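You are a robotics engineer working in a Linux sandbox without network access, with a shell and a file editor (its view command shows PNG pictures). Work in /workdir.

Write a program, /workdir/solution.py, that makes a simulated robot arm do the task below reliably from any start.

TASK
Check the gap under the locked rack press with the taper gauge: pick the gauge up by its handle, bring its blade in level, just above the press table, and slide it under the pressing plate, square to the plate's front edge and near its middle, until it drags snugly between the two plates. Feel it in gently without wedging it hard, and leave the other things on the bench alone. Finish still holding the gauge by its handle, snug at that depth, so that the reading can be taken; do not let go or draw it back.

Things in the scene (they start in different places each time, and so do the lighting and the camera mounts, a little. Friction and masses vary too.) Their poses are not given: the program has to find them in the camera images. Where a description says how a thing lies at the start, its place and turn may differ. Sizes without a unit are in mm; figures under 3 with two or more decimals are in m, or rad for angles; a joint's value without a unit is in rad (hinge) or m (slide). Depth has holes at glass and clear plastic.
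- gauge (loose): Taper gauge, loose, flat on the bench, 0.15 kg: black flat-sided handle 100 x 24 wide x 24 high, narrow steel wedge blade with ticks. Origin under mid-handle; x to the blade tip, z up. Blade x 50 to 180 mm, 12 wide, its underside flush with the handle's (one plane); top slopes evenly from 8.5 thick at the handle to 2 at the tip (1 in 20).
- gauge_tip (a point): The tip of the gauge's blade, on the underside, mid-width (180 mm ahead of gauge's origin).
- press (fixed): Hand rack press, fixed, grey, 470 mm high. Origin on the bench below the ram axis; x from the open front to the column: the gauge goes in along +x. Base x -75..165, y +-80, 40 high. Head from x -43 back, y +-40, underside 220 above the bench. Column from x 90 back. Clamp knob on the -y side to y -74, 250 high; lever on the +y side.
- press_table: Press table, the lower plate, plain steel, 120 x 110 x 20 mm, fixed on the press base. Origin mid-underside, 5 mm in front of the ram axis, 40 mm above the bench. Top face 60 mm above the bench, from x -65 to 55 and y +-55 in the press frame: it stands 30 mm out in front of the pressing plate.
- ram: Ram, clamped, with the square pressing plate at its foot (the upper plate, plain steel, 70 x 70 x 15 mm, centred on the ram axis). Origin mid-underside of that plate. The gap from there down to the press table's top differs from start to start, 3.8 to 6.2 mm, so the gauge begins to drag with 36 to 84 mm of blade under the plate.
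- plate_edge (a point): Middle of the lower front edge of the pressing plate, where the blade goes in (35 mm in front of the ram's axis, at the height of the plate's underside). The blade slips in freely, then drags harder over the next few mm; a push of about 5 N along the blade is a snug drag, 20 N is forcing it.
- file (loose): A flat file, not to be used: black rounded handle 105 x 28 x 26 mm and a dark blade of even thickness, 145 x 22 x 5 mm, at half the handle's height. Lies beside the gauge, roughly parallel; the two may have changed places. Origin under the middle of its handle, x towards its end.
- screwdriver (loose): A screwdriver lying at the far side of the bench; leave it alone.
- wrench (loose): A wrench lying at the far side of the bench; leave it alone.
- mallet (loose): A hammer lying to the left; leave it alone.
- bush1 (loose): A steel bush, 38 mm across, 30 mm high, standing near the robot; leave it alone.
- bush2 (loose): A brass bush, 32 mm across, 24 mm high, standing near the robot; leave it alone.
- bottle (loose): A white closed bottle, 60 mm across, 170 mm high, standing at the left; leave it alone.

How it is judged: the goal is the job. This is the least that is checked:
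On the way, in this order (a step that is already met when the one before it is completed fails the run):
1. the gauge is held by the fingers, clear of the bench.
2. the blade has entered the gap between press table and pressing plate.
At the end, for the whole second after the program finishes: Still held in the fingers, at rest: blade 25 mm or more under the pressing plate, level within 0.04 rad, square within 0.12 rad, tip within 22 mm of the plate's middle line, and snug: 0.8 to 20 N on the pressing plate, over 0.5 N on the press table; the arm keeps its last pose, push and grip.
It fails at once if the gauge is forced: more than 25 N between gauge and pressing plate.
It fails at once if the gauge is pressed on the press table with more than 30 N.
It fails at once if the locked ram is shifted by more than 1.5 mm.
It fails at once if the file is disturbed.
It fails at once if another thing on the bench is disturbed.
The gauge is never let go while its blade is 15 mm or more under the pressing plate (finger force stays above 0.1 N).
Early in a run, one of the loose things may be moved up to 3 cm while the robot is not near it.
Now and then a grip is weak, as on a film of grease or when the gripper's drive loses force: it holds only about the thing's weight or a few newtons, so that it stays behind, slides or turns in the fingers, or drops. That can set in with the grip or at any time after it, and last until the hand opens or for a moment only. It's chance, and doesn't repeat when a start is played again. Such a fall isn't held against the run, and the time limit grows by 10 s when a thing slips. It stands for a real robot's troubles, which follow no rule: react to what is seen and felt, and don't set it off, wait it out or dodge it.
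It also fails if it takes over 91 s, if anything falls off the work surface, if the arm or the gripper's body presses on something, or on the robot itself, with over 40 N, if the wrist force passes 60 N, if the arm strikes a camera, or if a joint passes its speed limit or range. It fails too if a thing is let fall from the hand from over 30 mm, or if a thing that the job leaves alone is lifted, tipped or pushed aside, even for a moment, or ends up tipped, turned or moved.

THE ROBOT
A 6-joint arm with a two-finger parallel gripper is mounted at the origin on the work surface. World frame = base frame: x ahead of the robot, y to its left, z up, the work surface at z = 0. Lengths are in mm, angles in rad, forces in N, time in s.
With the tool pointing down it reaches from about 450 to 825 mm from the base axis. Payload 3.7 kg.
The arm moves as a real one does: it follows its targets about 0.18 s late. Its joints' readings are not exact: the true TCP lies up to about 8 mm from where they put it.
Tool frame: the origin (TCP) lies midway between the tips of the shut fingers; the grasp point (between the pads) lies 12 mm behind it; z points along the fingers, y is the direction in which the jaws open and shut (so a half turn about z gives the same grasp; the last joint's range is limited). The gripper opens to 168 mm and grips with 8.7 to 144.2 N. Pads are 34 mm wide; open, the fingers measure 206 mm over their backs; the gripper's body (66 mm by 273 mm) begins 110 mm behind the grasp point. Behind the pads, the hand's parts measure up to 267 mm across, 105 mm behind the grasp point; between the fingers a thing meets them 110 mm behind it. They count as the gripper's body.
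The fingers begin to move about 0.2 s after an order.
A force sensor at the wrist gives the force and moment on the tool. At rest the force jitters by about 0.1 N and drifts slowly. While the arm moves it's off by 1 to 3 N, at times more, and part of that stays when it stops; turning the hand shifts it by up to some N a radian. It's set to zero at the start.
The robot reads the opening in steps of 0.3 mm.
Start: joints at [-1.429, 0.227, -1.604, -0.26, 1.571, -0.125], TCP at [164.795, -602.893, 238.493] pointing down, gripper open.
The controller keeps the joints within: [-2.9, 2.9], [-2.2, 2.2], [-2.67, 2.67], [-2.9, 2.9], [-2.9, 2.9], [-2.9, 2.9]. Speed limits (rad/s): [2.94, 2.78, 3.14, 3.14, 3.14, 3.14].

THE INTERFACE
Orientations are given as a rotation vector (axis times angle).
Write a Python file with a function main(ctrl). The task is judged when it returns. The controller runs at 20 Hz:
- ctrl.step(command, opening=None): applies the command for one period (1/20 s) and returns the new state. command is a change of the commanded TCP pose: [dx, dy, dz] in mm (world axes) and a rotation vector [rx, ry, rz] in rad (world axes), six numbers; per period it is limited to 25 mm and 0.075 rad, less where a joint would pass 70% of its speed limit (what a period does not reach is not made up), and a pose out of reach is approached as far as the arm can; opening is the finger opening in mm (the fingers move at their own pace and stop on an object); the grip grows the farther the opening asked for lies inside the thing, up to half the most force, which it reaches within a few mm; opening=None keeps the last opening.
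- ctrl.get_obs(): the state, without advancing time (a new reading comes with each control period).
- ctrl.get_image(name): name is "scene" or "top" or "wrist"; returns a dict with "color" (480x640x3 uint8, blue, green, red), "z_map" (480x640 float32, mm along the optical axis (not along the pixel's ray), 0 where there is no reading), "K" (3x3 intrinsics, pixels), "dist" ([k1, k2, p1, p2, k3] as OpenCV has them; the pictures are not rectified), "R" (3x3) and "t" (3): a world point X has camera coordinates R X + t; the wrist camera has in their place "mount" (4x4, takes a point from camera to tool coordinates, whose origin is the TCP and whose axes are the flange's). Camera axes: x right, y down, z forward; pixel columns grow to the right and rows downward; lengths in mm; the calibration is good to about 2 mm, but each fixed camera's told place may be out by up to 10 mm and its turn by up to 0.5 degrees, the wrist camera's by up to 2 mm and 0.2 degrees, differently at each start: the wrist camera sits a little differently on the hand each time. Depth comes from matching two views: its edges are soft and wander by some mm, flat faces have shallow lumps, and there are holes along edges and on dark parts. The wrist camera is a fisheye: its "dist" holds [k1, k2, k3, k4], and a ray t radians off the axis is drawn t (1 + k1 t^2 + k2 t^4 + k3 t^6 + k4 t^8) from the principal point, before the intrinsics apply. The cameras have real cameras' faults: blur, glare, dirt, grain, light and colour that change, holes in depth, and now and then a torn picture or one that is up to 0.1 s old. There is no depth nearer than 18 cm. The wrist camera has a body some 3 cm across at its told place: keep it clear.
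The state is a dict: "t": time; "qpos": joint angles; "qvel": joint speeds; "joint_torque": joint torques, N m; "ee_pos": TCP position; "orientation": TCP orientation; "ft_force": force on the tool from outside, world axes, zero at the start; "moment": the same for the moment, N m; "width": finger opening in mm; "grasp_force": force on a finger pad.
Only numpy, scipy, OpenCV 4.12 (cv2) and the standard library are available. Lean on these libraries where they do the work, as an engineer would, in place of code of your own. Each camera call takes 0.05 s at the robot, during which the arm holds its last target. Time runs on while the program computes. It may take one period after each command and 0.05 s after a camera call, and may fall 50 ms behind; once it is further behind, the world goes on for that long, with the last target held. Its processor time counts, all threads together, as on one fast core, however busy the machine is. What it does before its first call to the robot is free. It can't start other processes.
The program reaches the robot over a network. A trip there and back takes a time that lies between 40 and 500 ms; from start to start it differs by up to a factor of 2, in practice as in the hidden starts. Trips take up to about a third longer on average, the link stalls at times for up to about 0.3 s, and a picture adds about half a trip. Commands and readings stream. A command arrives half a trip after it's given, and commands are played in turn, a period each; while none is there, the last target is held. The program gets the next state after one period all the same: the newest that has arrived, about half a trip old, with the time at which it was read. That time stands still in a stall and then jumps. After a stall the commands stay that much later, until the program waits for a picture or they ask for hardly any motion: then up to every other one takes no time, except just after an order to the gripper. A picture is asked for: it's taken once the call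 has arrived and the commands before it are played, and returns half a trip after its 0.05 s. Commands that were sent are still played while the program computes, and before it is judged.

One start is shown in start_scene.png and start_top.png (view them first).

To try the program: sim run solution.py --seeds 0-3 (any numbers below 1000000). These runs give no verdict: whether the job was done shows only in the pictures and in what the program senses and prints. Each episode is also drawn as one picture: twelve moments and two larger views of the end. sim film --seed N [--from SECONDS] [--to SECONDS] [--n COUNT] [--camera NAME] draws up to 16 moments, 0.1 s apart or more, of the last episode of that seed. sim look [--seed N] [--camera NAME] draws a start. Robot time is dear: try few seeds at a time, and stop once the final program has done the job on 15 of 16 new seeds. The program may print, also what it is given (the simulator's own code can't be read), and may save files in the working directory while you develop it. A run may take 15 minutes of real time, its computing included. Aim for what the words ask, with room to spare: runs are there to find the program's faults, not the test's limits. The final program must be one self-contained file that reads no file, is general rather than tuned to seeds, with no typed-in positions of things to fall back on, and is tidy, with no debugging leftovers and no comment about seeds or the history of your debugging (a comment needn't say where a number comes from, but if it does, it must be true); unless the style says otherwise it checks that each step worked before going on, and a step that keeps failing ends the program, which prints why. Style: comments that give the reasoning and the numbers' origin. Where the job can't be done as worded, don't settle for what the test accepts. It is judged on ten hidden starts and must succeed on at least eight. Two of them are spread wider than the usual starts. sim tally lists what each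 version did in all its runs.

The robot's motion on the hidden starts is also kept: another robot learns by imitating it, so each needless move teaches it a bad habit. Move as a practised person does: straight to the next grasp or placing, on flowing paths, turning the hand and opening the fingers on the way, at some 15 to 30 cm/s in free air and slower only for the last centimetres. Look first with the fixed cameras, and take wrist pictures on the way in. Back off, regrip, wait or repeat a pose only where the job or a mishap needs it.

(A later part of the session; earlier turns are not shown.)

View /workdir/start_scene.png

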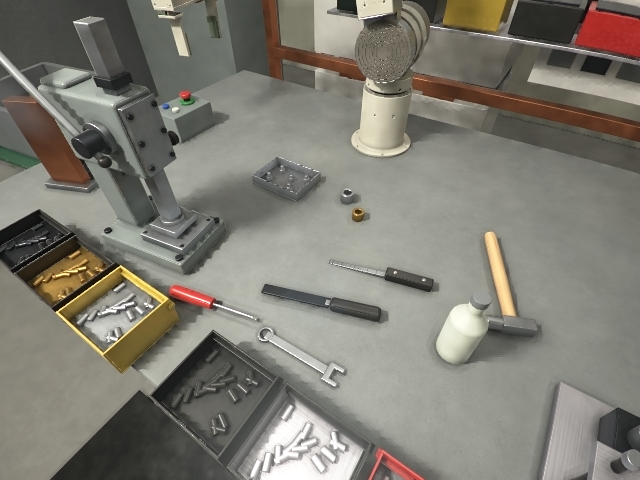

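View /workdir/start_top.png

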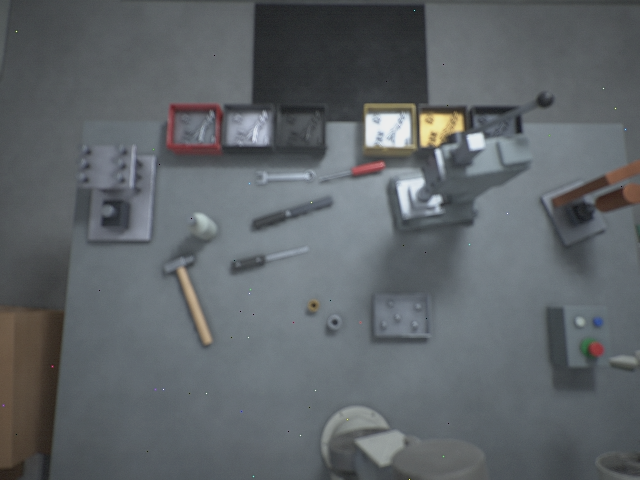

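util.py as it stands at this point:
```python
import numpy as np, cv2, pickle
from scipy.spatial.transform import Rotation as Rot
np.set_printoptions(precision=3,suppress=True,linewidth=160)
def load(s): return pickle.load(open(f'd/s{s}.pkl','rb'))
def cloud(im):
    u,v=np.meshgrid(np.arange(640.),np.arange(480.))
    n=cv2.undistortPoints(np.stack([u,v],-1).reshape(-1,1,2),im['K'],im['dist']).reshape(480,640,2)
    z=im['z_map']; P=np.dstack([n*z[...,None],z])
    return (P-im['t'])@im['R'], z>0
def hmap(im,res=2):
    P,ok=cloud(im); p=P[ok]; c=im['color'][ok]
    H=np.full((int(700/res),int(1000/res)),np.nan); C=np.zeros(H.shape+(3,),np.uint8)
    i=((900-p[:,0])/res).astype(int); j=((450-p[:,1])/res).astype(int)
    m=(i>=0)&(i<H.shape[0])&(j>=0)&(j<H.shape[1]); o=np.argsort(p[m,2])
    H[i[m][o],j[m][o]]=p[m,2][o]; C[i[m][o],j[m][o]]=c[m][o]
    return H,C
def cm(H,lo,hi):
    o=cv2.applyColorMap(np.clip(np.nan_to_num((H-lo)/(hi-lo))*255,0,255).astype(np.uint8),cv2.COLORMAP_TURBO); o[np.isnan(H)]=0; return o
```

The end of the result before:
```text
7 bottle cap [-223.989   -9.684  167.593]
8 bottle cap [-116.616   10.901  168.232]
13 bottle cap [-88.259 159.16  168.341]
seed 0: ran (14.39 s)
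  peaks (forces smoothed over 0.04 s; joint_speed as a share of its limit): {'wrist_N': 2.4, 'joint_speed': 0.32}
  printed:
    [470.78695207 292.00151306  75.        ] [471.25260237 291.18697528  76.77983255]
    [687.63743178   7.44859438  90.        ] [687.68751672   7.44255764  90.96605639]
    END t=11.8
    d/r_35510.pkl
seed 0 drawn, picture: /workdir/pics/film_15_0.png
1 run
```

```bash
cd /workdir; cat >> util.py <<'E'
def run(s): return pickle.load(open(f'd/r{s}.pkl','rb'))
def wcloud(im,o):
    u,v=np.meshgrid(np.arange(640.),np.arange(480.))
    n=cv2.fisheye.undistortPoints(np.stack([u,v],-1).reshape(-1,1,2),im['K'],im['dist']).reshape(480,640,2)
    z=im['z_map']; P=np.dstack([n*z[...,None],z]); M=im['mount']
    T=P@M[:3,:3].T+M[:3,3]
    return T@Rot.from_rotvec(o['orientation']).as_matrix().T+o['ee_pos'], z>0
E
python3 - <<'E'
from util import *
from scipy.optimize import least_squares
st,ims=run(0); rows=[]
for n,k,o,im in ims:
    if n=='wrist':
        P,ok=wcloud(im,o); h=P[...,2].copy(); h[~ok]=np.nan
        rows.append(np.vstack([im['color'],cm(h,-10,40 if len(rows)<3 else 90)]))
        p=P[ok]; 
        for rad in (120,250,400):
          q=p[(abs(p[:,2])<12)&(np.hypot(*(p[:,:2]-o['ee_pos'][:2]).T)<rad)]; A=np.c_[q[:,:2]-o['ee_pos'][:2],np.ones(len(q))]
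          r=least_squares(lambda c:A@c-q[:,2],[0,0,0],loss='cauchy'); print(k,rad,r.x*[1000,1000,1],np.median(abs(r.fun)))
cv2.imwrite('m.png',np.hstack([rows[0],rows[2],rows[3]]))
Q=np.array([o['qpos'] for _,_,o in st]);X=np.array([o['ee_pos'] for _,_,o in st]);Z=np.array([Rot.from_rotvec(o['orientation']).as_matrix()[:,2] for _,_,o in st])
def fk(a):
    a1=Q[:,1];a2=a1-Q[:,2];a3=a2+Q[:,3]
    r=a[0]+a[1]*np.sin(a1)+a[2]*np.sin(a2)+a[3]*np.sin(a3); z=a[4]+a[1]*np.cos(a1)+a[2]*np.cos(a2)+a[3]*np.cos(a3)
    c,s=np.cos(Q[:,0]),np.sin(Q[:,0])
    return np.c_[r*c-a[5]*s,r*s+a[5]*c,z]+a[6]*Z
r=least_squares(lambda a:(fk(a)-X).ravel(),[0,400,400,100,200,78,300]);print(r.x,abs(r.fun).max())
c=np.cumsum([s[0][:3] for s in st],0)+X[0]
for i in range(0,len(st),3):
    o=st[i][2];print(i,round(o['t'],2),o['ee_pos'].round(1),(c[i]-o['ee_pos']).round(1),o['qpos'].round(2),o['ft_force'].round(2),o['moment'],round(o['width']))
E
```

View /workdir/m.png

View /workdir/pics/film_15_0.png

```text
95 120 [-11.146   0.843  -5.213] 0.5669250403570856
95 250 [-11.11    1.072  -5.204] 0.5848359505784169
95 400 [-11.054   1.112  -5.193] 0.5795116230591058
100 120 [-12.392   0.211  -5.519] 0.5673659456888247
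100 250 [-12.314   0.356  -5.52 ] 0.578016823295604
100 400 [-12.246   0.673  -5.491] 0.5787557515729347
119 120 [-11.907   1.017  -5.26 ] 0.5363581059727807
119 250 [-11.485   0.984  -5.257] 0.5477187626507951
119 400 [-11.388   1.132  -5.232] 0.5470393347769087
164 120 [-8.265  7.056 -5.17 ] 0.56115242367643
164 250 [-8.151  6.988 -5.162] 0.5696066012718233
164 400 [-8.552  6.803 -5.187] 0.5945096981549503
[  0.   334.6  325.74 230.16 309.58  78.   313.39] 1.4495071809506044e-12
0 0.41 [ 164.7 -602.4  237.6] [0.2 0.3 0.1] [-1.43  0.23 -1.6  -0.26  1.57 -0.13] [-0.18 -0.09  0.04] [ 0.001  0.001 -0.004] 168
3 0.56 [ 164.7 -602.4  237.6] [2.6 4.1 1.5] [-1.43  0.23 -1.6  -0.26  1.57 -0.13] [-0.23 -0.06  0.06] [-0.002  0.009 -0.002] 168
6 0.72 [ 164.7 -602.4  237.6] [ 7.7 12.2  4.4] [-1.43  0.23 -1.6  -0.26  1.57 -0.13] [-0.   -0.03 -0.04] [0.002 0.007 0.001] 168
9 0.84 [ 164.7 -602.4  237.6] [15.3 24.4  8.6] [-1.43  0.23 -1.6  -0.26  1.57 -0.13] [ 0.05 -0.24 -0.39] [-0.013 -0.001  0.001] 168
12 1.02 [ 166.4 -599.2  238.6] [23.3 37.3 12.6] [-1.43  0.22 -1.61 -0.26  1.57 -0.12] [ 0.54 -0.06 -0.65] [-0.047  0.035  0.   ] 151
15 1.15 [ 170.3 -593.6  241.3] [31.  51.4 15.5] [-1.42  0.2  -1.63 -0.26  1.57 -0.11] [-0.07 -0.39 -0.49] [-0.039  0.039 -0.003] 132
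18 1.3 [ 177.3 -583.   245.5] [37.2 64.1 16.9] [-1.4   0.17 -1.66 -0.26  1.57 -0.09] [-1.19 -0.59 -0.19] [-0.027  0.05   0.005] 108
21 1.45 [ 186.3 -568.5  250.4] [42.7 76.1 17.3] [-1.38  0.13 -1.69 -0.26  1.57 -0.07] [-0.35 -1.05 -0.31] [-0.011  0.035 -0.003] 85
24 1.62 [ 199.2 -546.9  256.8] [45.3 84.2 15.6] [-1.35  0.07 -1.74 -0.26  1.57 -0.03] [-0.07  0.39  0.52] [0.032 0.032 0.002] 62
27 1.75 [ 209.9 -528.9  261.8] [50.9 98.8 14.1] [-1.33  0.02 -1.78 -0.26  1.57  0.  ] [ 0.12  1.07 -0.94] [ 0.125  0.012 -0.   ] 60
30 1.93 [ 223.8 -504.1  267.7] [ 53.6 109.2  10.4] [-1.29 -0.04 -1.83 -0.26  1.56  0.05] [ 0.52 -0.44 -0.31] [0.013 0.065 0.002] 60
33 2.08 [ 238.1 -476.9  271.7] [ 56.2 119.7   6.8] [-1.25 -0.1  -1.89 -0.26  1.56  0.1 ] [-0.44 -0.49 -0.46] [ 0.08   0.057 -0.003] 60
36 2.22 [ 253.2 -447.7  276.1] [ 57.8 130.4   1.1] [-1.2  -0.17 -1.94 -0.25  1.56  0.16] [-1.36 -0.95  0.07] [0.123 0.057 0.   ] 60
39 2.37 [ 269.6 -413.9  279.1] [ 57.8 138.4  -5.4] [-1.14 -0.25 -1.99 -0.24  1.55  0.24] [-0.77 -0.23 -0.59] [ 0.157  0.048 -0.006] 60
42 2.49 [ 283.6 -383.8  280.5] [ 59.9 151.6 -12.4] [-1.08 -0.31 -2.04 -0.23  1.54  0.31] [-0.99 -0.32 -0.79] [ 0.186  0.049 -0.004] 60
45 2.64 [ 300.5 -345.4  280.4] [ 58.4 157.8 -20.1] [-1.   -0.38 -2.09 -0.22  1.53  0.4 ] [ 0.1  -0.24 -0.16] [0.23  0.034 0.003] 60
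48 2.78 [ 316.4 -307.3  278.6] [ 57.2 165.  -28.2] [-0.91 -0.44 -2.14 -0.22  1.52  0.5 ] [ 1.14  0.06 -1.5 ] [ 0.267  0.057 -0.002] 60
51 2.96 [ 335.6 -258.   273.9] [ 51.8 161.5 -35.3] [-0.78 -0.5  -2.19 -0.21  1.49  0.64] [-0.38 -0.    0.59] [ 0.31   0.064 -0.003] 60
54 3.12 [ 352.9 -209.   266.2] [ 47.3 158.1 -41.2] [-0.65 -0.54 -2.23 -0.21  1.47  0.79] [-0.05  0.05 -0.67] [ 0.354  0.077 -0.006] 60
57 3.27 [ 367.2 -166.6  258. ] [ 44.8 160.8 -48. ] [-0.53 -0.55 -2.26 -0.22  1.45  0.92] [ 0.33 -0.17  0.82] [0.383 0.063 0.004] 60
60 3.43 [ 383.2 -116.   246.6] [ 39.5 154.2 -52.8] [-0.38 -0.54 -2.29 -0.24  1.43  1.09] [-0.28  0.21  0.95] [ 0.428  0.082 -0.001] 60
63 3.57 [395.  -75.3 235.4] [ 37.2 155.9 -58.6] [-0.26 -0.51 -2.3  -0.27  1.41  1.22] [ 0.06 -1.27 -0.12] [0.459 0.077 0.008] 60
66 3.7 [405.9 -34.8 222.6] [ 34.8 155.6 -63. ] [-0.14 -0.46 -2.3  -0.31  1.4   1.35] [ 0.39 -0.43  1.  ] [0.474 0.026 0.014] 60
69 3.88 [418.   17.3 203.3] [ 30.1 140.9 -60.7] [-0.   -0.37 -2.29 -0.36  1.38  1.5 ] [0.92 0.76 0.13] [0.539 0.063 0.005] 60
72 4.03 [428.4  62.8 185.9] [ 26.  129.4 -59.4] [ 0.11 -0.27 -2.27 -0.41  1.37  1.63] [-0.63  0.56  0.5 ] [0.562 0.057 0.004] 60
75 4.17 [436.1  99.4 170.6] [ 23.5 122.8 -59.1] [ 0.2  -0.18 -2.24 -0.45  1.36  1.73] [-0.11 -0.98 -0.37] [ 0.603  0.062 -0.002] 60
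78 4.31 [443.4 136.2 154.4] [ 20.5 111.5 -55.8] [ 0.27 -0.08 -2.2  -0.49  1.36  1.82] [ 0.18  0.43 -0.86] [0.627 0.056 0.006] 60
81 4.47 [450.7 175.9 135.8] [ 16.4  92.  -47.9] [ 0.35  0.03 -2.14 -0.52  1.35  1.91] [ 0.55  1.35 -1.1 ] [0.664 0.044 0.004] 60
84 4.62 [456.2 207.8 120.2] [ 13.1  74.6 -40. ] [ 0.41  0.12 -2.09 -0.54  1.35  1.98] [ 0.82 -0.12 -0.45] [0.687 0.037 0.008] 60
87 4.78 [460.8 235.3 106.2] [  9.8  55.1 -30.3] [ 0.45  0.2  -2.04 -0.55  1.35  2.03] [-0.42 -0.26 -0.25] [ 0.714  0.045 -0.003] 60
90 4.92 [464.3 258.   94.3] [  6.5  34.  -19.3] [ 0.49  0.27 -1.99 -0.56  1.35  2.08] [ 0.41  0.95 -0.25] [0.754 0.038 0.013] 60
93 5.07 [466.7 274.3  85.5] [  4.1  17.7 -10.5] [ 0.51  0.31 -1.95 -0.56  1.35  2.11] [ 0.23  0.14 -1.45] [ 0.762  0.053 -0.003] 60
96 5.73 [471.1 291.3  76.5] [-0.3  0.7 -1.5] [ 0.54  0.37 -1.91 -0.57  1.35  2.14] [ 0.32 -0.23  0.06] [ 0.68   0.049 -0.004] 60
99 5.88 [471.  291.4  76.1] [-0.2  0.6 -1.1] [ 0.54  0.37 -1.91 -0.57  1.35  2.14] [ 0.17 -0.04 -0.25] [0.688 0.049 0.001] 60
102 7.12 [470.9 291.5  75.9] [-0.1  0.5 -5.1] [ 0.54  0.37 -1.91 -0.57  1.35  2.14] [ 0.13 -0.09 -0.42] [0.689 0.047 0.   ] 60
105 7.28 [470.9 291.5  75.9] [ -0.1   0.5 -14.7] [ 0.54  0.37 -1.91 -0.57  1.35  2.14] [ 0.24  0.15 -0.53] [0.682 0.044 0.004] 60
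108 7.42 [470.9 291.5  75.8] [ -0.1   0.5 -25.6] [ 0.54  0.37 -1.91 -0.57  1.35  2.14] [-0.15  0.01 -0.59] [ 0.678  0.07  -0.005] 60
111 7.54 [471.8 292.   75.1] [ -1.   -0.  -33.1] [ 0.54  0.37 -1.91 -0.57  1.35  2.14] [0.63 0.74 0.44] [0.674 0.026 0.01 ] 60
114 7.72 [471.6 291.9  66.4] [ -0.8   0.1 -26.4] [ 0.54  0.39 -1.92 -0.6   1.35  2.14] [-0.3   0.47 -0.38] [0.677 0.054 0.008] 60
117 7.87 [470.8 291.4  55.6] [ -0.    0.6 -15.6] [ 0.54  0.41 -1.93 -0.63  1.35  2.14] [0.38 0.14 0.11] [0.686 0.038 0.002] 60
120 8.54 [471.1 291.6  41.3] [-0.3  0.6  0.1] [ 0.54  0.44 -1.94 -0.67  1.35  2.14] [0.03 0.01 0.15] [ 0.681  0.049 -0.003] 60
123 8.68 [471.  291.6  41.3] [0.2 1.1 7. ] [ 0.54  0.44 -1.94 -0.67  1.35  2.14] [-0.16 -0.06  0.  ] [ 0.674  0.053 -0.002] 60
126 8.87 [470.9 291.5  41. ] [ 2.2  0.2 18.1] [ 0.54  0.44 -1.94 -0.67  1.35  2.14] [-0.13  0.02 -0.1 ] [ 0.68   0.051 -0.001] 60
129 9.01 [470.  291.   40.8] [ 8.3 -4.2 31.1] [ 0.54  0.44 -1.94 -0.67  1.35  2.14] [-0.44 -0.37 -0.55] [ 0.678  0.083 -0.012] 60
132 9.17 [470.1 291.5  45.5] [ 18.  -16.   38.9] [ 0.54  0.43 -1.93 -0.65  1.35  2.15] [ 0.14 -0.07 -0.96] [0.705 0.045 0.004] 60
135 9.32 [471.9 292.2  55.8] [ 31.7 -36.   39.3] [ 0.54  0.42 -1.91 -0.61  1.35  2.16] [-0.21  0.64 -0.67] [ 0.747  0.07  -0.009] 60
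138 9.45 [475.8 289.5  66.9] [ 49.3 -61.1  35.6] [ 0.53  0.4  -1.9  -0.58  1.35  2.17] [-0.33  0.67  0.18] [ 0.747  0.067 -0.008] 60
141 9.62 [484.8 279.7  80.9] [ 67.2 -87.   25.3] [ 0.5   0.37 -1.87 -0.53  1.35  2.17] [0.67 0.69 0.26] [ 0.759  0.06  -0.015] 60
144 9.77 [497.9 264.1  91.9] [  84.9 -112.8   14.3] [ 0.47  0.36 -1.85 -0.5   1.35  2.17] [-0.56  0.91  0.49] [ 0.711  0.014 -0.009] 60
147 9.91 [513.9 243.5  99.6] [ 100.9 -135.8    3.8] [ 0.43  0.36 -1.83 -0.47  1.35  2.15] [-1.08  1.79 -0.71] [ 0.794  0.05  -0.029] 60
150 10.07 [539.6 211.1 106.7] [ 105.3 -144.7   -8. ] [ 0.36  0.37 -1.79 -0.46  1.35  2.12] [-0.1   1.58 -0.63] [ 0.749 -0.01  -0.01 ] 60
153 10.19 [563.4 179.4 108.8] [ 106.  -146.8  -14.8] [ 0.3   0.39 -1.76 -0.46  1.34  2.08] [-0.82  1.96  0.54] [ 0.72  -0.03  -0.019] 60
156 10.37 [599.1 129.8 107.2] [  85.4 -118.1  -16.4] [ 0.21  0.45 -1.7  -0.46  1.34  2.02] [ 0.25 -0.93 -0.98] [ 0.679 -0.095  0.003] 60
159 10.53 [631.5  84.7 102.9] [ 56.1 -77.2 -12.9] [ 0.13  0.51 -1.62 -0.46  1.33  1.97] [ 0.5  -1.08  0.55] [ 0.609 -0.162  0.007] 60
162 10.62 [650.3  58.6  99.6] [ 37.3 -51.2  -9.6] [ 0.09  0.55 -1.57 -0.46  1.33  1.95] [ 1.93 -1.71  0.25] [ 0.563 -0.236  0.033] 60
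165 11.85 [687.7   7.4  91. ] [-0.1  0.  -0.9] [ 0.01  0.65 -1.45 -0.45  1.32  1.89] [-0.05 -0.06 -0.45] [ 0.678 -0.155  0.003] 60
168 12.03 [687.7   7.2  90.9] [-0.   0.2 -0.9] [ 0.01  0.65 -1.45 -0.45  1.32  1.89] [ 0.01 -0.22 -0.71] [ 0.675 -0.153 -0.001] 60
171 12.16 [687.7   7.1  90.9] [-0.   0.4 -0.9] [ 0.01  0.65 -1.45 -0.45  1.32  1.89] [ 0.12  0.13 -0.57] [ 0.672 -0.16   0.003] 60
174 12.32 [687.7   7.   90.9] [-0.   0.5 -0.9] [ 0.01  0.65 -1.45 -0.45  1.32  1.89] [ 0.13  0.02 -0.65] [ 0.676 -0.155  0.   ] 60
177 12.47 [687.7   7.   90.9] [-0.   0.5 -0.9] [ 0.01  0.65 -1.45 -0.45  1.32  1.89] [ 0.01  0.1  -0.35] [ 0.677 -0.152  0.003] 60
180 12.61 [687.7   7.   90.9] [-0.   0.5 -0.9] [ 0.01  0.65 -1.45 -0.45  1.32  1.89] [ 0.13 -0.04 -0.5 ] [ 0.682 -0.161  0.002] 60
183 12.78 [687.7   7.   90.9] [-0.   0.5 -0.9] [ 0.01  0.65 -1.45 -0.45  1.32  1.89] [ 0.09  0.05 -0.41] [ 0.682 -0.159 -0.   ] 60
```

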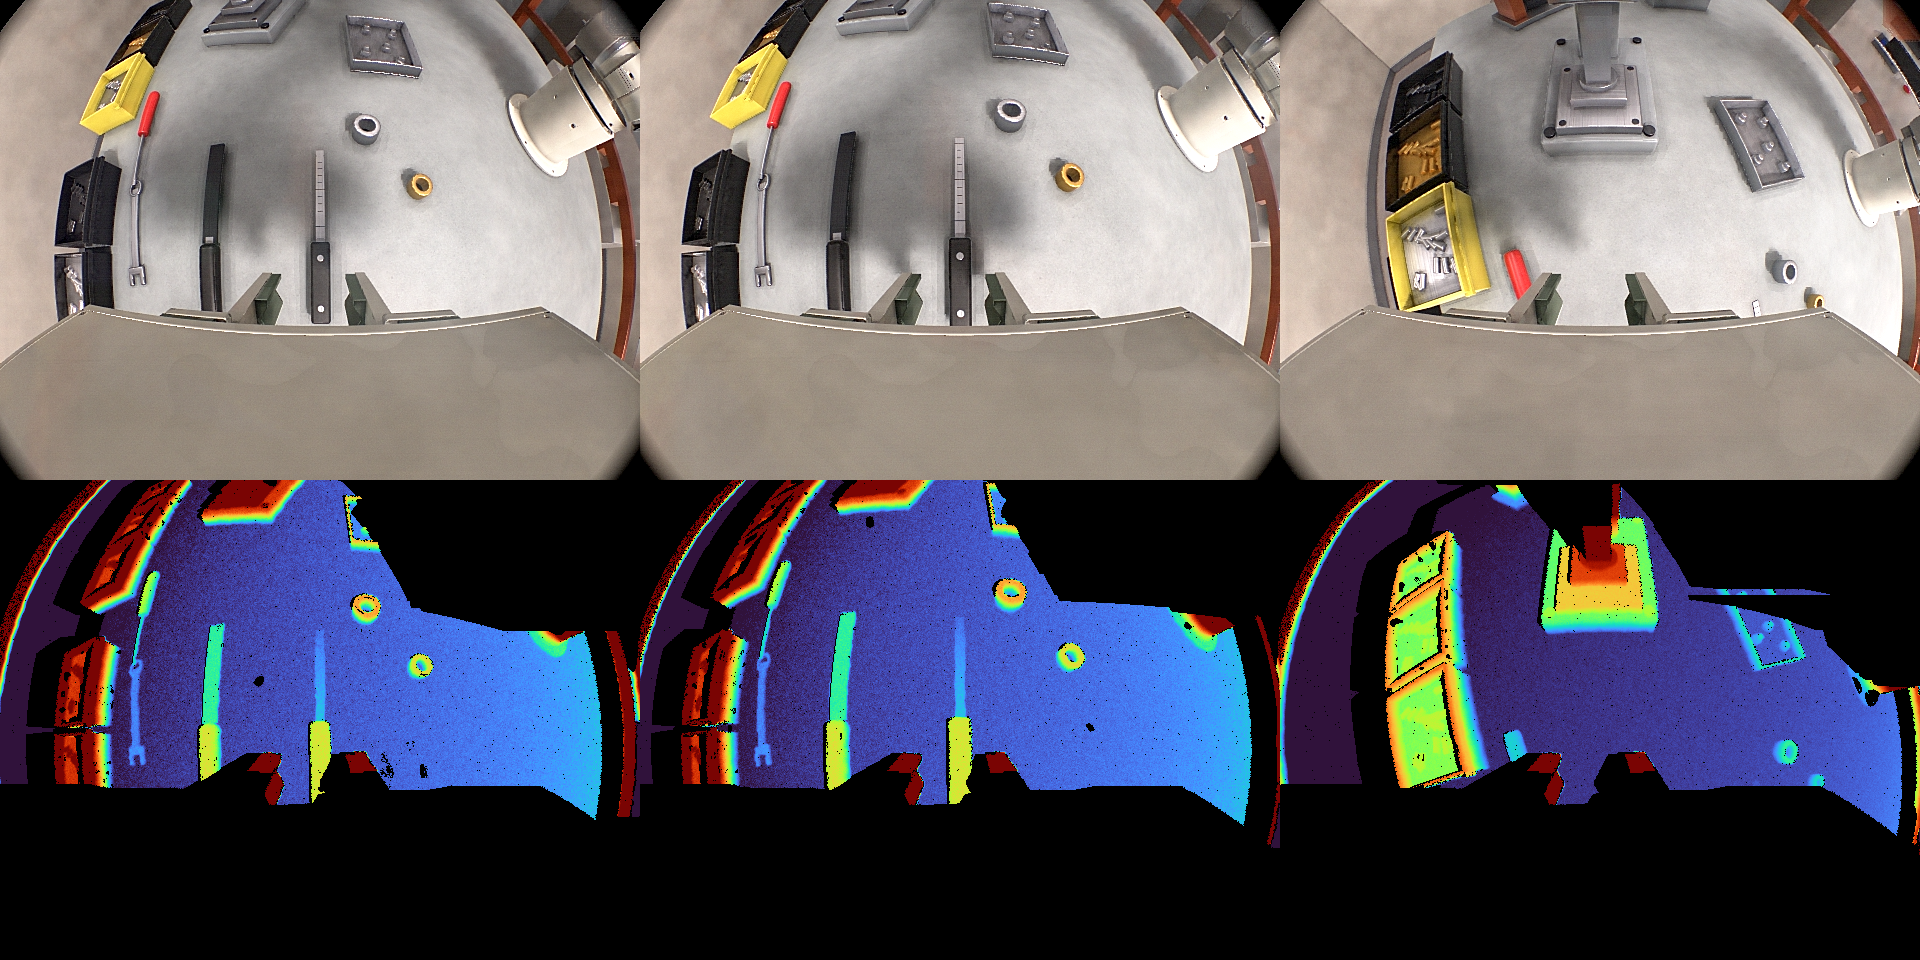

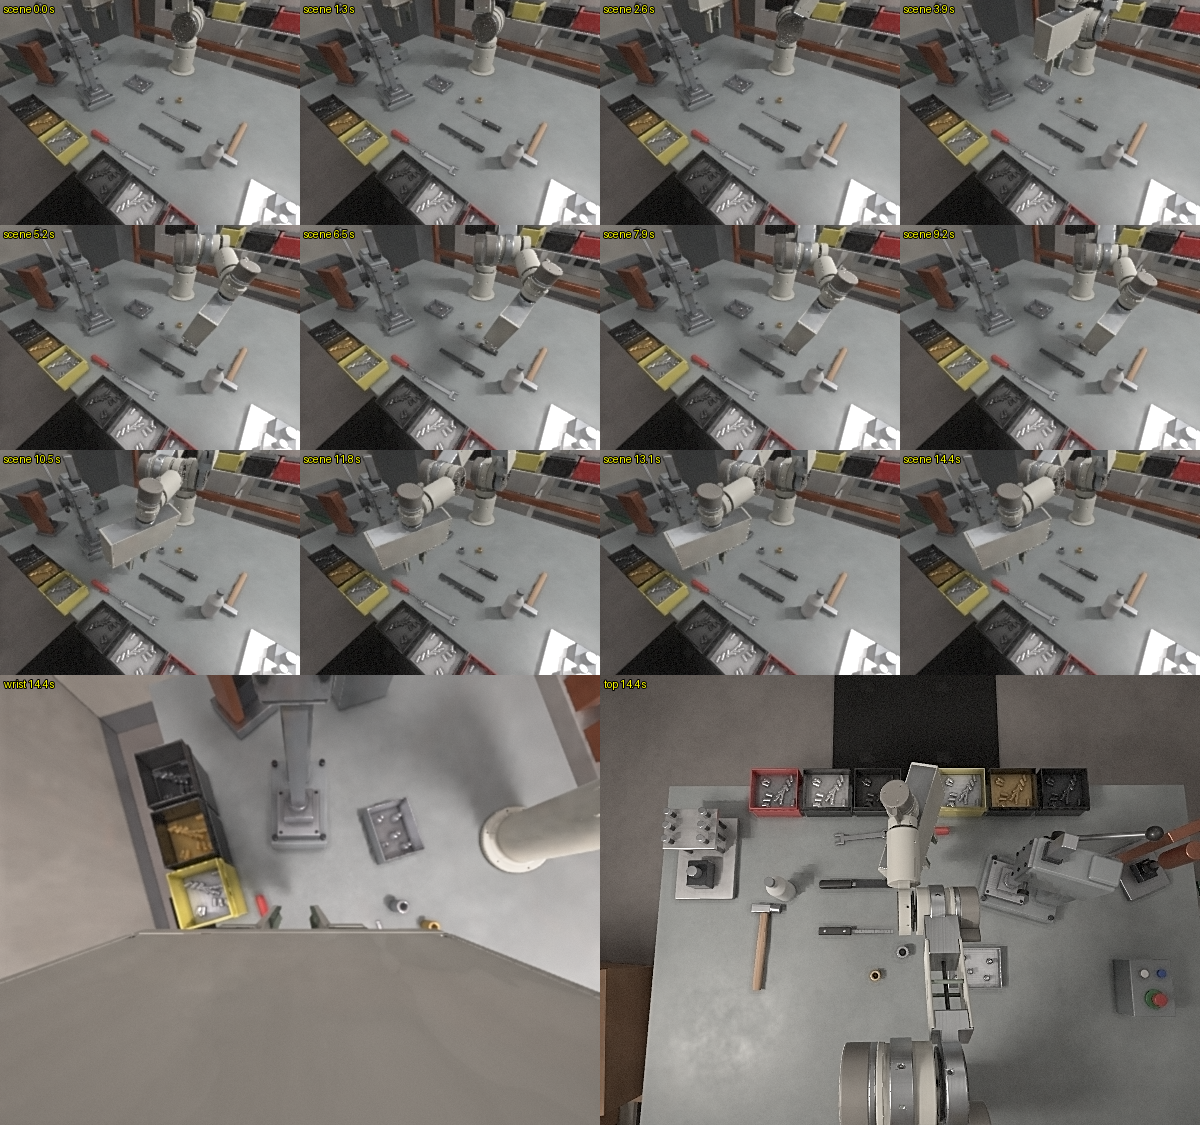

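```bash
cd /workdir; cat > core.py <<'E'
"""Check the gap under the rack press with the taper gauge.

The fixed cameras give the rough places of gauge, press and bottle.  They, and the
joint readings, are out by about a centimetre, while the blade has only 1.8 mm to
spare in the narrowest gap.  So one wrist picture above the gauge and one in front
of the press give both poses relative to the hand, and the rest is done by feel.

Units: mm, rad, N, s.  Poses are 4x4 matrices.
"""
import itertools

import cv2
import numpy as np
from scipy.optimize import least_squares
from scipy.spatial.transform import Rotation

DT = 0.05
UP = np.array([0.0, 0.0, 1.0])

# Gauge, in its own frame (task description).
HANDLE_END, HANDLE_SIZE, TIP_X = 50.0, 24.0, 180.0

# Press, in its own frame.  Boxes are (x0, x1, y0, y1, z0, z1).  The first three are
# from the task description, with a middling gap of 5; what it leaves open about the
# others was measured in the depth pictures.
TABLE_TOP, TABLE_FRONT, PLATE_FRONT = 60.0, -65.0, -35.0
PRESS = np.array([[-75, 165, -80, 80, 0, 40],       # base
                  [-65, 55, -55, 55, 40, 60],       # table
                  [-35, 35, -35, 35, 65, 80],       # pressing plate
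                  [-16, 16, -16, 16, 80, 476],      # ram
                  [90, 152, -31, 31, 40, 230],      # column
                  [-43, 152, -40, 40, 220, 372]],   # head
                 float)
PRESS_KNOB = np.array([-20, 10, -74, -40, 235, 265], float)
BOTTLE_RADIUS, BOTTLE_HEIGHT = 30.0, 170.0

# Hand, in the tool frame: stated sizes, and the camera at its told mount.  The
# wrist's box is a generous guess from the pictures.
HAND = np.array([[-17, 17, -80, 80, -122, 0],       # fingers at LOOK_OPENING
                 [-33, 33, -137, 137, -230, -117],  # body
                 [64, 98, -10, 25, -237, -203],     # camera
                 [-55, 55, -55, 55, -400, -230]],   # wrist
                float)
# Fitted to the joint readings: joint 5 lies this far behind the TCP, and this far
# to the left of the arm's plane.
WRIST_BEHIND, WRIST_ASIDE = 313.4, 78.0

LOOK_HEIGHT = 90.0     # TCP over the gauge: the gripper's body is still above the bottle
LOOK_OPENING = 120.0   # the fingers do not hide a handle that has been moved 3 cm
PICK_OPENING = 50.0    # 13 mm to spare at each side, and well short of the file
GRIP_OPENING = 14.0    # 10 mm inside the handle: the full grip
GRIP_HEIGHT = 8.5      # TCP; the leaning pads' low corner is 5 lower, so 3 off the bench


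class Failure(Exception):
    """The job cannot go on."""


class Mishap(Exception):
    """A step went wrong in a way that a fresh grip may put right."""


# ---------------------------------------------------------------- geometry

def pose(xyz=(0, 0, 0), yaw=0.0, pitch=0.0):
    """Pose turned about z, then about its own y (a positive pitch dips the x axis)."""
    T = np.eye(4)
    T[:3, :3] = Rotation.from_euler("ZY", [yaw, pitch]).as_matrix()
    T[:3, 3] = xyz
    return T


def on_bench(x, y, yaw):
    return pose((x, y, 0), yaw)


def hand_pose(xyz, yaw, lean):
    """Hand pointing down, its camera towards `yaw`, leaning back from that side."""
    return pose(xyz, yaw, -lean) @ np.diag([1.0, -1.0, -1.0, 1.0])


def heading(T):
    return np.arctan2(T[1, 0], T[0, 0])


def out_of(T, points):
    return points @ T[:3, :3].T + T[:3, 3]


def into(T, points):
    return (points - T[:3, 3]) @ T[:3, :3]


def within(points, x0, x1, half_width):
    return (points[:, 0] > x0) & (points[:, 0] < x1) & (abs(points[:, 1]) < half_width)


def box_distance(points, boxes):
    """Signed distance from each point to the nearest box."""
    d = np.maximum(boxes[:, 0::2] - points[:, None], points[:, None] - boxes[:, 1::2])
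    return (np.linalg.norm(np.maximum(d, 0), axis=2) + np.minimum(d.max(2), 0)).min(1)


def blade_thickness(x):
    return 2.0 + (TIP_X - x) / 20.0


def ease(u):
    u = np.clip(u, 0.0, 1.0)
    return u * u * (3 - 2 * u)


def thinned(points, count):
    return points[::max(1, len(points) // count)]


# ---------------------------------------------------------------- seeing

class View:
    """A depth picture as points in a frame whose z = 0 is the bench as seen in it.

    `to_arm` takes that frame to the one in which the arm is commanded.  For a fixed
    camera a tilted or raised bench is the camera's error and is dropped; for the
    wrist camera it is mostly the arm's, and so has to go into the commands.
    """

    def __init__(self, image, tool=None):
        if tool is None:
            rows, cols = slice(0, 480), slice(0, 640)
            undistort = cv2.undistortPoints
            camera = np.eye(4)
            camera[:3, :3], camera[:3, 3] = image["R"].T, -image["R"].T @ image["t"]
        else:
            # The rest of the fisheye picture is the gripper's body and far surroundings.
            rows, cols = slice(0, 330), slice(130, 510)
            undistort = cv2.fisheye.undistortPoints
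            camera = tool @ image["mount"]
        depth = image["z_map"][rows, cols]
        self.valid = depth > 0
        v, u = np.nonzero(self.valid)
        if len(u) < 5000:
            raise ValueError("hardly any depth")
        pixels = np.c_[u + cols.start, v + rows.start].astype(float)
        rays = undistort(pixels[:, None], image["K"], np.asarray(image["dist"]))[:, 0]
        points = out_of(camera, np.c_[rays, np.ones(len(u))] * depth[v, u, None])
        bench = self.fit_bench(points, camera[:3, 3])
        self.points = into(bench, points)
        self.colors = image["color"][rows, cols][v, u]
        self.to_arm = np.eye(4) if tool is None else bench
        self.tool = tool

    @staticmethod
    def fit_bench(points, eye):
        """The bench's frame, as a small turn about the camera and a shift in height."""
        p = thinned(points, 8000)
        p = p[(abs(p[:, 2]) < 30) & in_workspace(p)]
        if len(p) < 200:
            raise ValueError("no bench in view")
        A = np.c_[p[:, :2], np.ones(len(p))]
        plane = np.array([0, 0, np.median(p[:, 2])])
        for tolerance in (10, 5, 3, 2.5):
            flat = abs(A @ plane - p[:, 2]) < tolerance
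            plane = np.linalg.lstsq(A[flat], p[flat, 2], rcond=None)[0]
        T = np.eye(4)
        T[:3, :3] = Rotation.from_rotvec([plane[1], -plane[0], 0]).as_matrix()
        T[:3, 3] = eye - T[:3, :3] @ eye
        return T @ pose(UP * np.median(into(T, p[flat])[:, 2]))

    def patches(self, chosen, least):
        """Index arrays of the connected groups of chosen points, small holes bridged."""
        mask = np.zeros(self.valid.shape, np.uint8)
        mask[self.valid] = chosen
        mask = cv2.morphologyEx(mask, cv2.MORPH_CLOSE, np.ones((3, 3), np.uint8))
        index = np.flatnonzero(chosen)
        labels = cv2.connectedComponents(mask)[1][self.valid][index]
        return [index[labels == k] for k in np.flatnonzero(np.bincount(labels) >= least)]


def in_workspace(points):
    """Ahead of the robot and within its reach, with a wide margin."""
    reach = np.hypot(points[:, 0], points[:, 1])
    return (points[:, 0] > 200) & (reach > 300) & (reach < 950)


def outline(xy):
    """Centre, heading, length and width of the evenly filled rectangle like `xy`."""
    spread, axes = np.linalg.eigh(np.cov(xy.T))
    width, length = np.sqrt(12 * np.maximum(spread, 0))
    return xy.mean(0), np.arctan2(axes[1, 1], axes[0, 1]), length, width


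def find_gauge(view):
    """Pose of the gauge lying on the bench, or None.

    Three handles are of about this size.  The screwdriver's is red, and the file's
    blade stands 15 mm above the bench where the gauge's is only 5 to 8.
    """
    P = view.points
    # The gripper's body hides the handle's rear from the wrist camera.
    shortest = 75 if view.tool is None else 40
    found = []
    for patch in view.patches((P[:, 2] > 18.5) & (P[:, 2] < 45) & in_workspace(P), 80):
        centre, yaw, length, width = outline(P[patch, :2])
        top = np.percentile(P[patch, 2], 70)
        _, green, red = np.median(view.colors[patch], axis=0)
        if not (shortest < length < 120 and 15 < width < 32 and top < 30):
            continue
        nearby = np.linalg.norm(P[:, :2] - centre, axis=1) < 200
        _, bench_green, bench_red = np.median(thinned(view.colors[nearby], 500), axis=0)
        if red * bench_green > 1.3 * green * bench_red:
            continue
        for way in (yaw, yaw + np.pi):
            T = on_bench(*centre, way)
            T = T @ pose((np.percentile(into(T, P[patch])[:, 0], 99) - HANDLE_END, 0, 0))
            q = into(T, P[nearby])
            blade = q[within(q, 60, 120, 5)]
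            if len(blade) < 10:
                continue
            misfit = abs(np.percentile(blade[:, 2] - blade_thickness(blade[:, 0]), 65))
            if misfit < 3.5:
                found.append((misfit, T if view.tool is None else T @ centre_line(q)))
    return view.to_arm @ min(found, key=lambda f: f[0])[1] if found else None


def centre_line(q):
    """Correction to a gauge pose from the line through the middles of its sections."""
    middles = []
    for x in np.arange(-40, 130, 10):
        height = HANDLE_SIZE if x < HANDLE_END else blade_thickness(x)
        section = q[within(q, x, x + 10, 18) & (abs(q[:, 2] / height - 1) < 0.4)]
        if len(section) > 20:
            middles.append((x + 5, np.percentile(section[:, 1], [5, 95]).mean()))
    if len(middles) < 6:
        return np.eye(4)
    x, y = np.transpose(middles)
    shift, turn = least_squares(lambda c: c[0] + c[1] * x - y, [0, 0], loss="cauchy").x
    return on_bench(0, shift, turn)


def fit_press(view, guess):
    """Pose of the press fitted near a guess, or None if the points do not bear it out."""
    T = np.linalg.inv(view.to_arm) @ guess
    place = np.array([T[0, 3], T[1, 3], heading(T)])
    raised = view.points[view.points[:, 2] > 30]   # above the loose tools
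    for margin in (30, 8):
        q = into(on_bench(*place), raised)
        p = thinned(raised[within(q, -75 - margin, 165, 80 + margin)], 1500)
        if len(p) < 300:
            return None
        fit = least_squares(lambda c: box_distance(into(on_bench(*c), p), PRESS), place,
                            loss="cauchy", f_scale=margin / 5, x_scale=[1, 1, 0.01],
                            ftol=1e-4, max_nfev=20)
        place = fit.x
    if np.mean(abs(fit.fun) < 5) < 0.65:
        return None
    return view.to_arm @ on_bench(*place)


def find_press(view):
    """Pose of the press in a fixed camera's view, or None.

    The top of its head, some 190 by 80 at a height of 370, is like nothing else on
    the bench; the head's middle lies about 55 behind the ram.
    """
    P = view.points
    for patch in view.patches((abs(P[:, 2] - 372) < 20) & in_workspace(P), 300):
        centre, yaw, length, width = outline(P[patch, :2])
        if not (120 < length < 280 and 40 < width < 150):
            continue
        guesses = [on_bench(*centre, way) @ pose((-55, 0, 0)) for way in (yaw, yaw + np.pi)]
        p = thinned(P[(P[:, 2] > 30) & (np.linalg.norm(P[:, :2] - centre, axis=1) < 160)], 1500)
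        guess = max(guesses, key=lambda T: np.sum(abs(box_distance(into(T, p), PRESS)) < 12))
        press = fit_press(view, guess)
        if press is not None:
            return press
    return None


def find_bottle(view):
    """Place (x, y) of the bottle, known by its small cap 170 above the bench, or None."""
    P = view.points
    for patch in view.patches((P[:, 2] > BOTTLE_HEIGHT - 12) & in_workspace(P), 40):
        cap = P[patch]
        centre, _, length, width = outline(cap[:, :2])
        if abs(np.percentile(cap[:, 2], 80) - BOTTLE_HEIGHT) < 5 and width > 18 and length < 55:
            return centre
    return None


def measure_slip(view, grasp):
    """Pose of the held gauge relative to where it should be, or None if it is not seen.

    Between flat pads it can only slide along x and z and turn about y.  The line of
    the blade's top gives the turn and the height, the handle's end gives x.
    """
    q = into(view.tool @ np.linalg.inv(grasp), out_of(view.to_arm, view.points))
    q = q[within(q, 20, 165, 4) & (abs(q[:, 2]) < 45) & (view.points[:, 2] > 32)]
    # Vote among lines first: the press may lie just beyond and below the blade.
    blade = q[q[:, 0] > 65]
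    if len(blade) < 100:
        return None
    x, rise = blade[:, 0], blade[:, 2] - blade_thickness(blade[:, 0])
    offsets = [rise + dip * x for dip in np.arange(-0.5, 0.5, 0.02)]
    on_line = max((abs(o - np.median(o)) < 2.5 for o in offsets), key=np.sum)
    if on_line.sum() < 100 or np.ptp(x[on_line]) < 40:
        return None
    slope, height = np.polyfit(x[on_line], rise[on_line], 1)
    slip = pose((0, 0, height), pitch=-np.arctan(slope))
    q = into(slip, q)
    handle = q[abs(q[:, 2] - HANDLE_SIZE) < 5.5]
    along = np.percentile(handle[:, 0], 97) - HANDLE_END if len(handle) > 20 else 0.0
    return slip @ pose((along, 0, -along / 20))


# ---------------------------------------------------------------- moving

class Path:
    """Hand poses between two ends: positions, and the share of the turn made at each."""

    U = np.linspace(0, 1, 121)

    def __init__(self, start, end, positions=None, share=U):
        if positions is None:
            positions = start[:3, 3] + np.outer(self.U, end[:3, 3] - start[:3, 3])
        self.positions, self.share = positions, share
        self.first = start[:3, :3]
        self.turn = Rotation.from_matrix(end[:3, :3] @ self.first.T).as_rotvec()
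        # A turn counts as the way that the blade's tip or the body's ends make.
        steps = np.hypot(np.linalg.norm(np.diff(positions, axis=0), axis=1),
                         150 * np.linalg.norm(self.turn) * np.diff(share))
        self.way = np.r_[0, np.cumsum(steps + 1e-9)]
        self.length = self.way[-1]

    def at(self, way):
        T = np.eye(4)
        turn = self.turn * np.interp(way, self.way, self.share)
        T[:3, :3] = Rotation.from_rotvec(turn).as_matrix() @ self.first
        T[:3, 3] = [np.interp(way, self.way, axis) for axis in self.positions.T]
        return T


class Arm:
    """Keeps the commanded pose, which the controller takes only as changes."""

    def __init__(self, ctrl):
        self.ctrl = ctrl
        self.states = [ctrl.get_obs()]
        self.target = self.tool

    @property
    def state(self):
        return self.states[-1]

    @property
    def tool(self):
        T = pose(self.state["ee_pos"])
        T[:3, :3] = Rotation.from_rotvec(self.state["orientation"]).as_matrix()
        return T

    def note(self, state):
        """Record a reading; False if it is only the last one again, as in a stall."""
        fresh = state["t"] > self.state["t"]
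        if fresh:
            self.states.append(state)
        return fresh

    def mean(self, key, count):
        return np.mean([s[key] for s in self.states[-count:]], axis=0)

    def step(self, target, opening=None):
        turn = Rotation.from_matrix(target[:3, :3] @ self.target[:3, :3].T).as_rotvec()
        command = np.r_[target[:3, 3] - self.target[:3, 3], turn]
        self.target = target
        return self.note(self.ctrl.step(command, opening))

    def hold(self, seconds, opening=None):
        for _ in range(round(seconds / DT)):
            self.step(self.target, opening)

    def follow(self, path, speed, brake=500.0, opening=None, watch=None):
        """Run along a path from rest to rest; `watch` may raise to break off."""
        way = path.length * ease(np.linspace(0, 1, 201))
        middle = (way[1:] + way[:-1]) / 2
        pace = np.minimum(speed, np.sqrt(2 * np.minimum(700 * middle, brake * (path.length - middle))))
        times = np.r_[0, np.cumsum(np.diff(way) / pace)]
        ticks = np.interp(np.arange(-DT, times[-1] + 3 * DT, DT), times, way)
        for s in np.convolve(ticks, np.ones(3) / 3, "valid"):   # rounds off the jerks
            self.step(path.at(s), opening)
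            opening = None
            if watch:
                watch()

    def move(self, end, speed, **options):
        self.follow(Path(self.target, end), speed, **options)

    def look(self, camera):
        for _ in range(3):
            image = self.ctrl.get_image(camera)
            self.note(self.ctrl.get_obs())
            try:
                return View(image, self.tool if camera == "wrist" else None)
            except ValueError as error:
                reason = error
        raise Failure(f"the {camera} camera gives no usable picture: {reason}")


# ---------------------------------------------------------------- planning

def press_points(press):
    """Points some 20 mm apart on the parts of the press that the passing hand could meet."""
    points = []
    for box in (PRESS[3], PRESS[4], PRESS[5], PRESS_KNOB):
        axes = [np.linspace(a, b, int((b - a) / 20) + 2) for a, b in box.reshape(3, 2)]
        axes[1] = box[2:4]   # the two flanks bound it
        points += itertools.product(*axes)
    return out_of(press, np.array(points))


def bottle_points(bottle):
    """Rings round the bottle, taken as full width up to its top."""
    if bottle is None:
        return np.empty((0, 3))
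    return np.array([(*(bottle + BOTTLE_RADIUS * np.array([np.cos(a), np.sin(a)])), z)
                     for a in np.linspace(0, 2 * np.pi, 16, endpoint=False)
                     for z in np.linspace(50, BOTTLE_HEIGHT, 5)])


def clearance(hand, obstacles):
    return box_distance(into(hand, obstacles), HAND).min(initial=np.inf)


def plan_reach(start, end, obstacles):
    """The shortest smooth arc to `end` that passes the tall things with room to spare."""
    a, b = start[:3, 3], end[:3, 3]
    inward = -(a + b) * [1, 1, 0] / np.linalg.norm((a + b)[:2])
    u = Path.U[:, None]
    arcs = [Path(start, end, a + u * (b - a) + 4 * u * (1 - u) * (bend * inward + rise * UP))
            for bend in range(-100, 81, 20) for rise in range(0, 321, 40)]
    # 40 mm covers the cameras' and the arm's errors together (about 25), unless an
    # end of the way is itself nearer to something.
    room = min(40, clearance(start, obstacles) - 3, clearance(end, obstacles) - 3)
    for arc in sorted(arcs, key=lambda arc: arc.length):
        # Nearer to the base than this the elbow comes close to its limit.
        if np.hypot(*arc.positions[:, :2].T).min() < 380:
            continue
        if all(clearance(arc.at(s), obstacles) >= room for s in np.arange(0, arc.length, 40)):
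            return arc
    raise Failure("there is no clear way to the gauge")
E
cat > t1.py <<'E'
from util import *
from core import *
import time
for s in range(14):
    D=load(s); 
    for n in ('scene','top'):
        t=time.process_time(); V=View(D[n]); t1=time.process_time(); g=find_gauge(V); t2=time.process_time();p=find_press(V); t3=time.process_time();b=find_bottle(V)
        f=lambda T: None if T is None else np.r_[T[:2,3],heading(T)]
        print(s,n[:3],f(g),f(p),b,np.diff([t,t1,t2,t3]).round(2))
    st=pose(D['obs']['ee_pos']); st[:3,:3]=Rot.from_rotvec(D['obs']['orientation']).as_matrix()
    t=time.process_time();a=plan_reach(st,g@hand_pose((28,0,90),0,.31),np.vstack([press_points(p),bottle_points(b)])); print('   ',a.length,a.positions[60],time.process_time()-t,'bottle clr',clearance(g@hand_pose((28,0,8),0,.31),bottle_points(b)))
st,ims=run(0)
for n,k,o,im in ims:
    if n=='wrist':
        T=pose(o['ee_pos']);T[:3,:3]=Rot.from_rotvec(o['orientation']).as_matrix();V=View(im,T);print(f(find_gauge(V)),f(fit_press(V,on_bench(611,-241,-1.87))),f(fit_press(V,on_bench(625,-226,-1.82))))
E
OMP_NUM_THREADS=1 OPENBLAS_NUM_THREADS=1 python3 t1.py
```

```text
0 sce [467.767 306.943  -1.586] None [596.976 443.971] [0.05 0.04 0.09]
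0 top [476.084 310.997  -1.578] [ 617.652 -241.868   -1.874] [603.975 448.476] [0.05 0.03 0.05]
    956.4482761082314 [ 356.103 -177.552  163.791] 0.012352075000000018 bottle clr 47.458483122658336
1 sce [673.127 212.32   -1.493] [ 646.364 -163.092   -1.302] [651.087 452.573] [0.04 0.04 0.06]
1 top [662.334 216.961  -1.535] [ 640.597 -154.671   -1.293] None [0.04 0.03 0.05]
    958.6451003222298 [ 360.349 -179.911  163.79 ] 0.034311457000000045 bottle clr inf
2 sce [586.886 184.499  -2.069] None [629.967 454.922] [0.03 0.03 0.09]
2 top [592.597 182.465  -2.082] [ 605.178 -148.903   -1.813] [632.392 453.922] [0.04 0.03 0.05]
    998.1879486119594 [ 337.476 -201.661  363.79 ] 0.11462596599999997 bottle clr 143.44421243643265
3 sce [513.138 326.616  -1.205] [ 533.734 -224.133   -1.518] [651.096 527.056] [0.03 0.03 0.05]
3 top [511.503 322.411  -1.209] [ 537.226 -228.557   -1.532] [648.073 523.302] [0.04 0.03 0.05]
    1017.3684945119968 [ 361.332 -161.241  283.79 ] 0.038657284999999986 bottle clr 69.85137080101413
4 sce [564.642 224.932  -1.571] None [596.978 499.455] [0.03 0.03 0.1 ]
4 top [561.    227.439  -1.602] [ 567.378 -201.166   -1.825] [593.347 500.146] [0.03 0.02 0.05]
    977.4178399009263 [ 362.428 -201.475  323.79 ] 0.0658607149999999 bottle clr 154.23078663886372
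5 sce [580.35  205.731  -2.087] [671.59  -96.524  -1.691] [648.655 442.977] [0.03 0.03 0.07]
5 top [574.135 209.192  -2.06 ] [664.117 -97.469  -1.695] [642.37  440.697] [0.04 0.03 0.05]
    920.9595582390548 [ 345.524 -198.985  243.791] 0.050323200000000234 bottle clr 119.03998846744105
6 sce [506.151 195.304  -1.372] [ 563.06  -254.023   -1.642] [605.949 501.216] [0.03 0.03 0.06]
6 top [494.979 198.     -1.339] [ 556.853 -250.197   -1.644] [594.141 503.643] [0.03 0.03 0.06]
    862.1946949106687 [ 333.064 -215.828  203.791] 0.016134194000000157 bottle clr 179.69213597015084
7 sce [614.545 353.853  -1.217] None [529.126 558.501] [0.03 0.03 0.09]
7 top [603.491 350.109  -1.207] [ 631.659 -189.22    -1.733] [514.814 554.355] [0.03 0.03 0.05]
    1040.9965752412656 [ 389.096 -139.229  163.79 ] 0.012636775000000267 bottle clr 105.8609442418481
8 sce [553.153 396.339  -1.855] [547.901 -78.76   -1.398] [597.022 501.424] [0.03 0.04 0.06]
8 top [547.664 391.917  -1.833] [546.201 -86.089  -1.399] None [0.04 0.03 0.06]
    1225.0268461428411 [ 371.519 -125.148  443.789] 0.088687937 bottle clr inf
9 sce [681.192 182.312  -1.709] [ 655.701 -182.027   -1.403] [615.588 479.734] [0.03 0.03 0.06]
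9 top [692.15  185.506  -1.757] [ 670.75  -176.667   -1.396] [627.45 483.18] [0.04 0.02 0.06]
    947.8083118234294 [ 372.654 -194.451  163.791] 0.03889007499999986 bottle clr 171.50266664904237
10 sce [464.067 318.163  -1.641] None [644.511 483.701] [0.03 0.03 0.08]
10 top [467.34  305.447  -1.629] [ 639.6   -247.131   -1.78 ] [642.894 470.892] [0.03 0.03 0.05]
    948.4094431927438 [ 350.779 -180.779  163.789] 0.01223536600000008 bottle clr 86.31253287840426
11 sce [455.177 240.696  -1.113] None [604.565 481.434] [0.03 0.03 0.12]
11 top [446.281 245.216  -1.095] [ 584.    -162.259   -1.852] [594.097 486.413] [0.03 0.03 0.06]
    896.8746875769767 [ 346.03  -211.929  203.79 ] 0.0147272540000003 bottle clr 104.92345589413985
12 sce [589.463 177.167  -1.313] [ 643.013 -134.577   -1.761] [640.506 490.444] [0.03 0.04 0.1 ]
12 top [582.466 171.205  -1.272] [ 641.066 -139.183   -1.761] [634.045 488.164] [0.03 0.03 0.05]
    878.4850397463899 [ 343.511 -208.243  163.79 ] 0.022714091000000103 bottle clr 186.41663169910123
13 sce [484.995 348.883  -1.271] [647.784 -80.184  -1.708] [620.662 475.648] [0.03 0.03 0.07]
13 top [490.162 349.131  -1.309] [656.603 -76.99   -1.706] [621.715 475.207] [0.03 0.03 0.05]
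    998.9057117339833 [ 367.901 -155.755  163.791] 0.012336675000000241 bottle clr 6.793966913988796
[466.866 292.501  -1.588] [ 607.635 -239.82    -1.864] [ 607.638 -239.821   -1.864]
[465.921 292.268  -1.584] [ 607.328 -240.743   -1.867] [ 607.328 -240.743   -1.867]
[466.285 292.164  -1.584] [ 607.906 -240.477   -1.857] [ 607.906 -240.477   -1.857]
None [ 609.359 -239.12    -1.856] [ 609.376 -239.125   -1.856]
```

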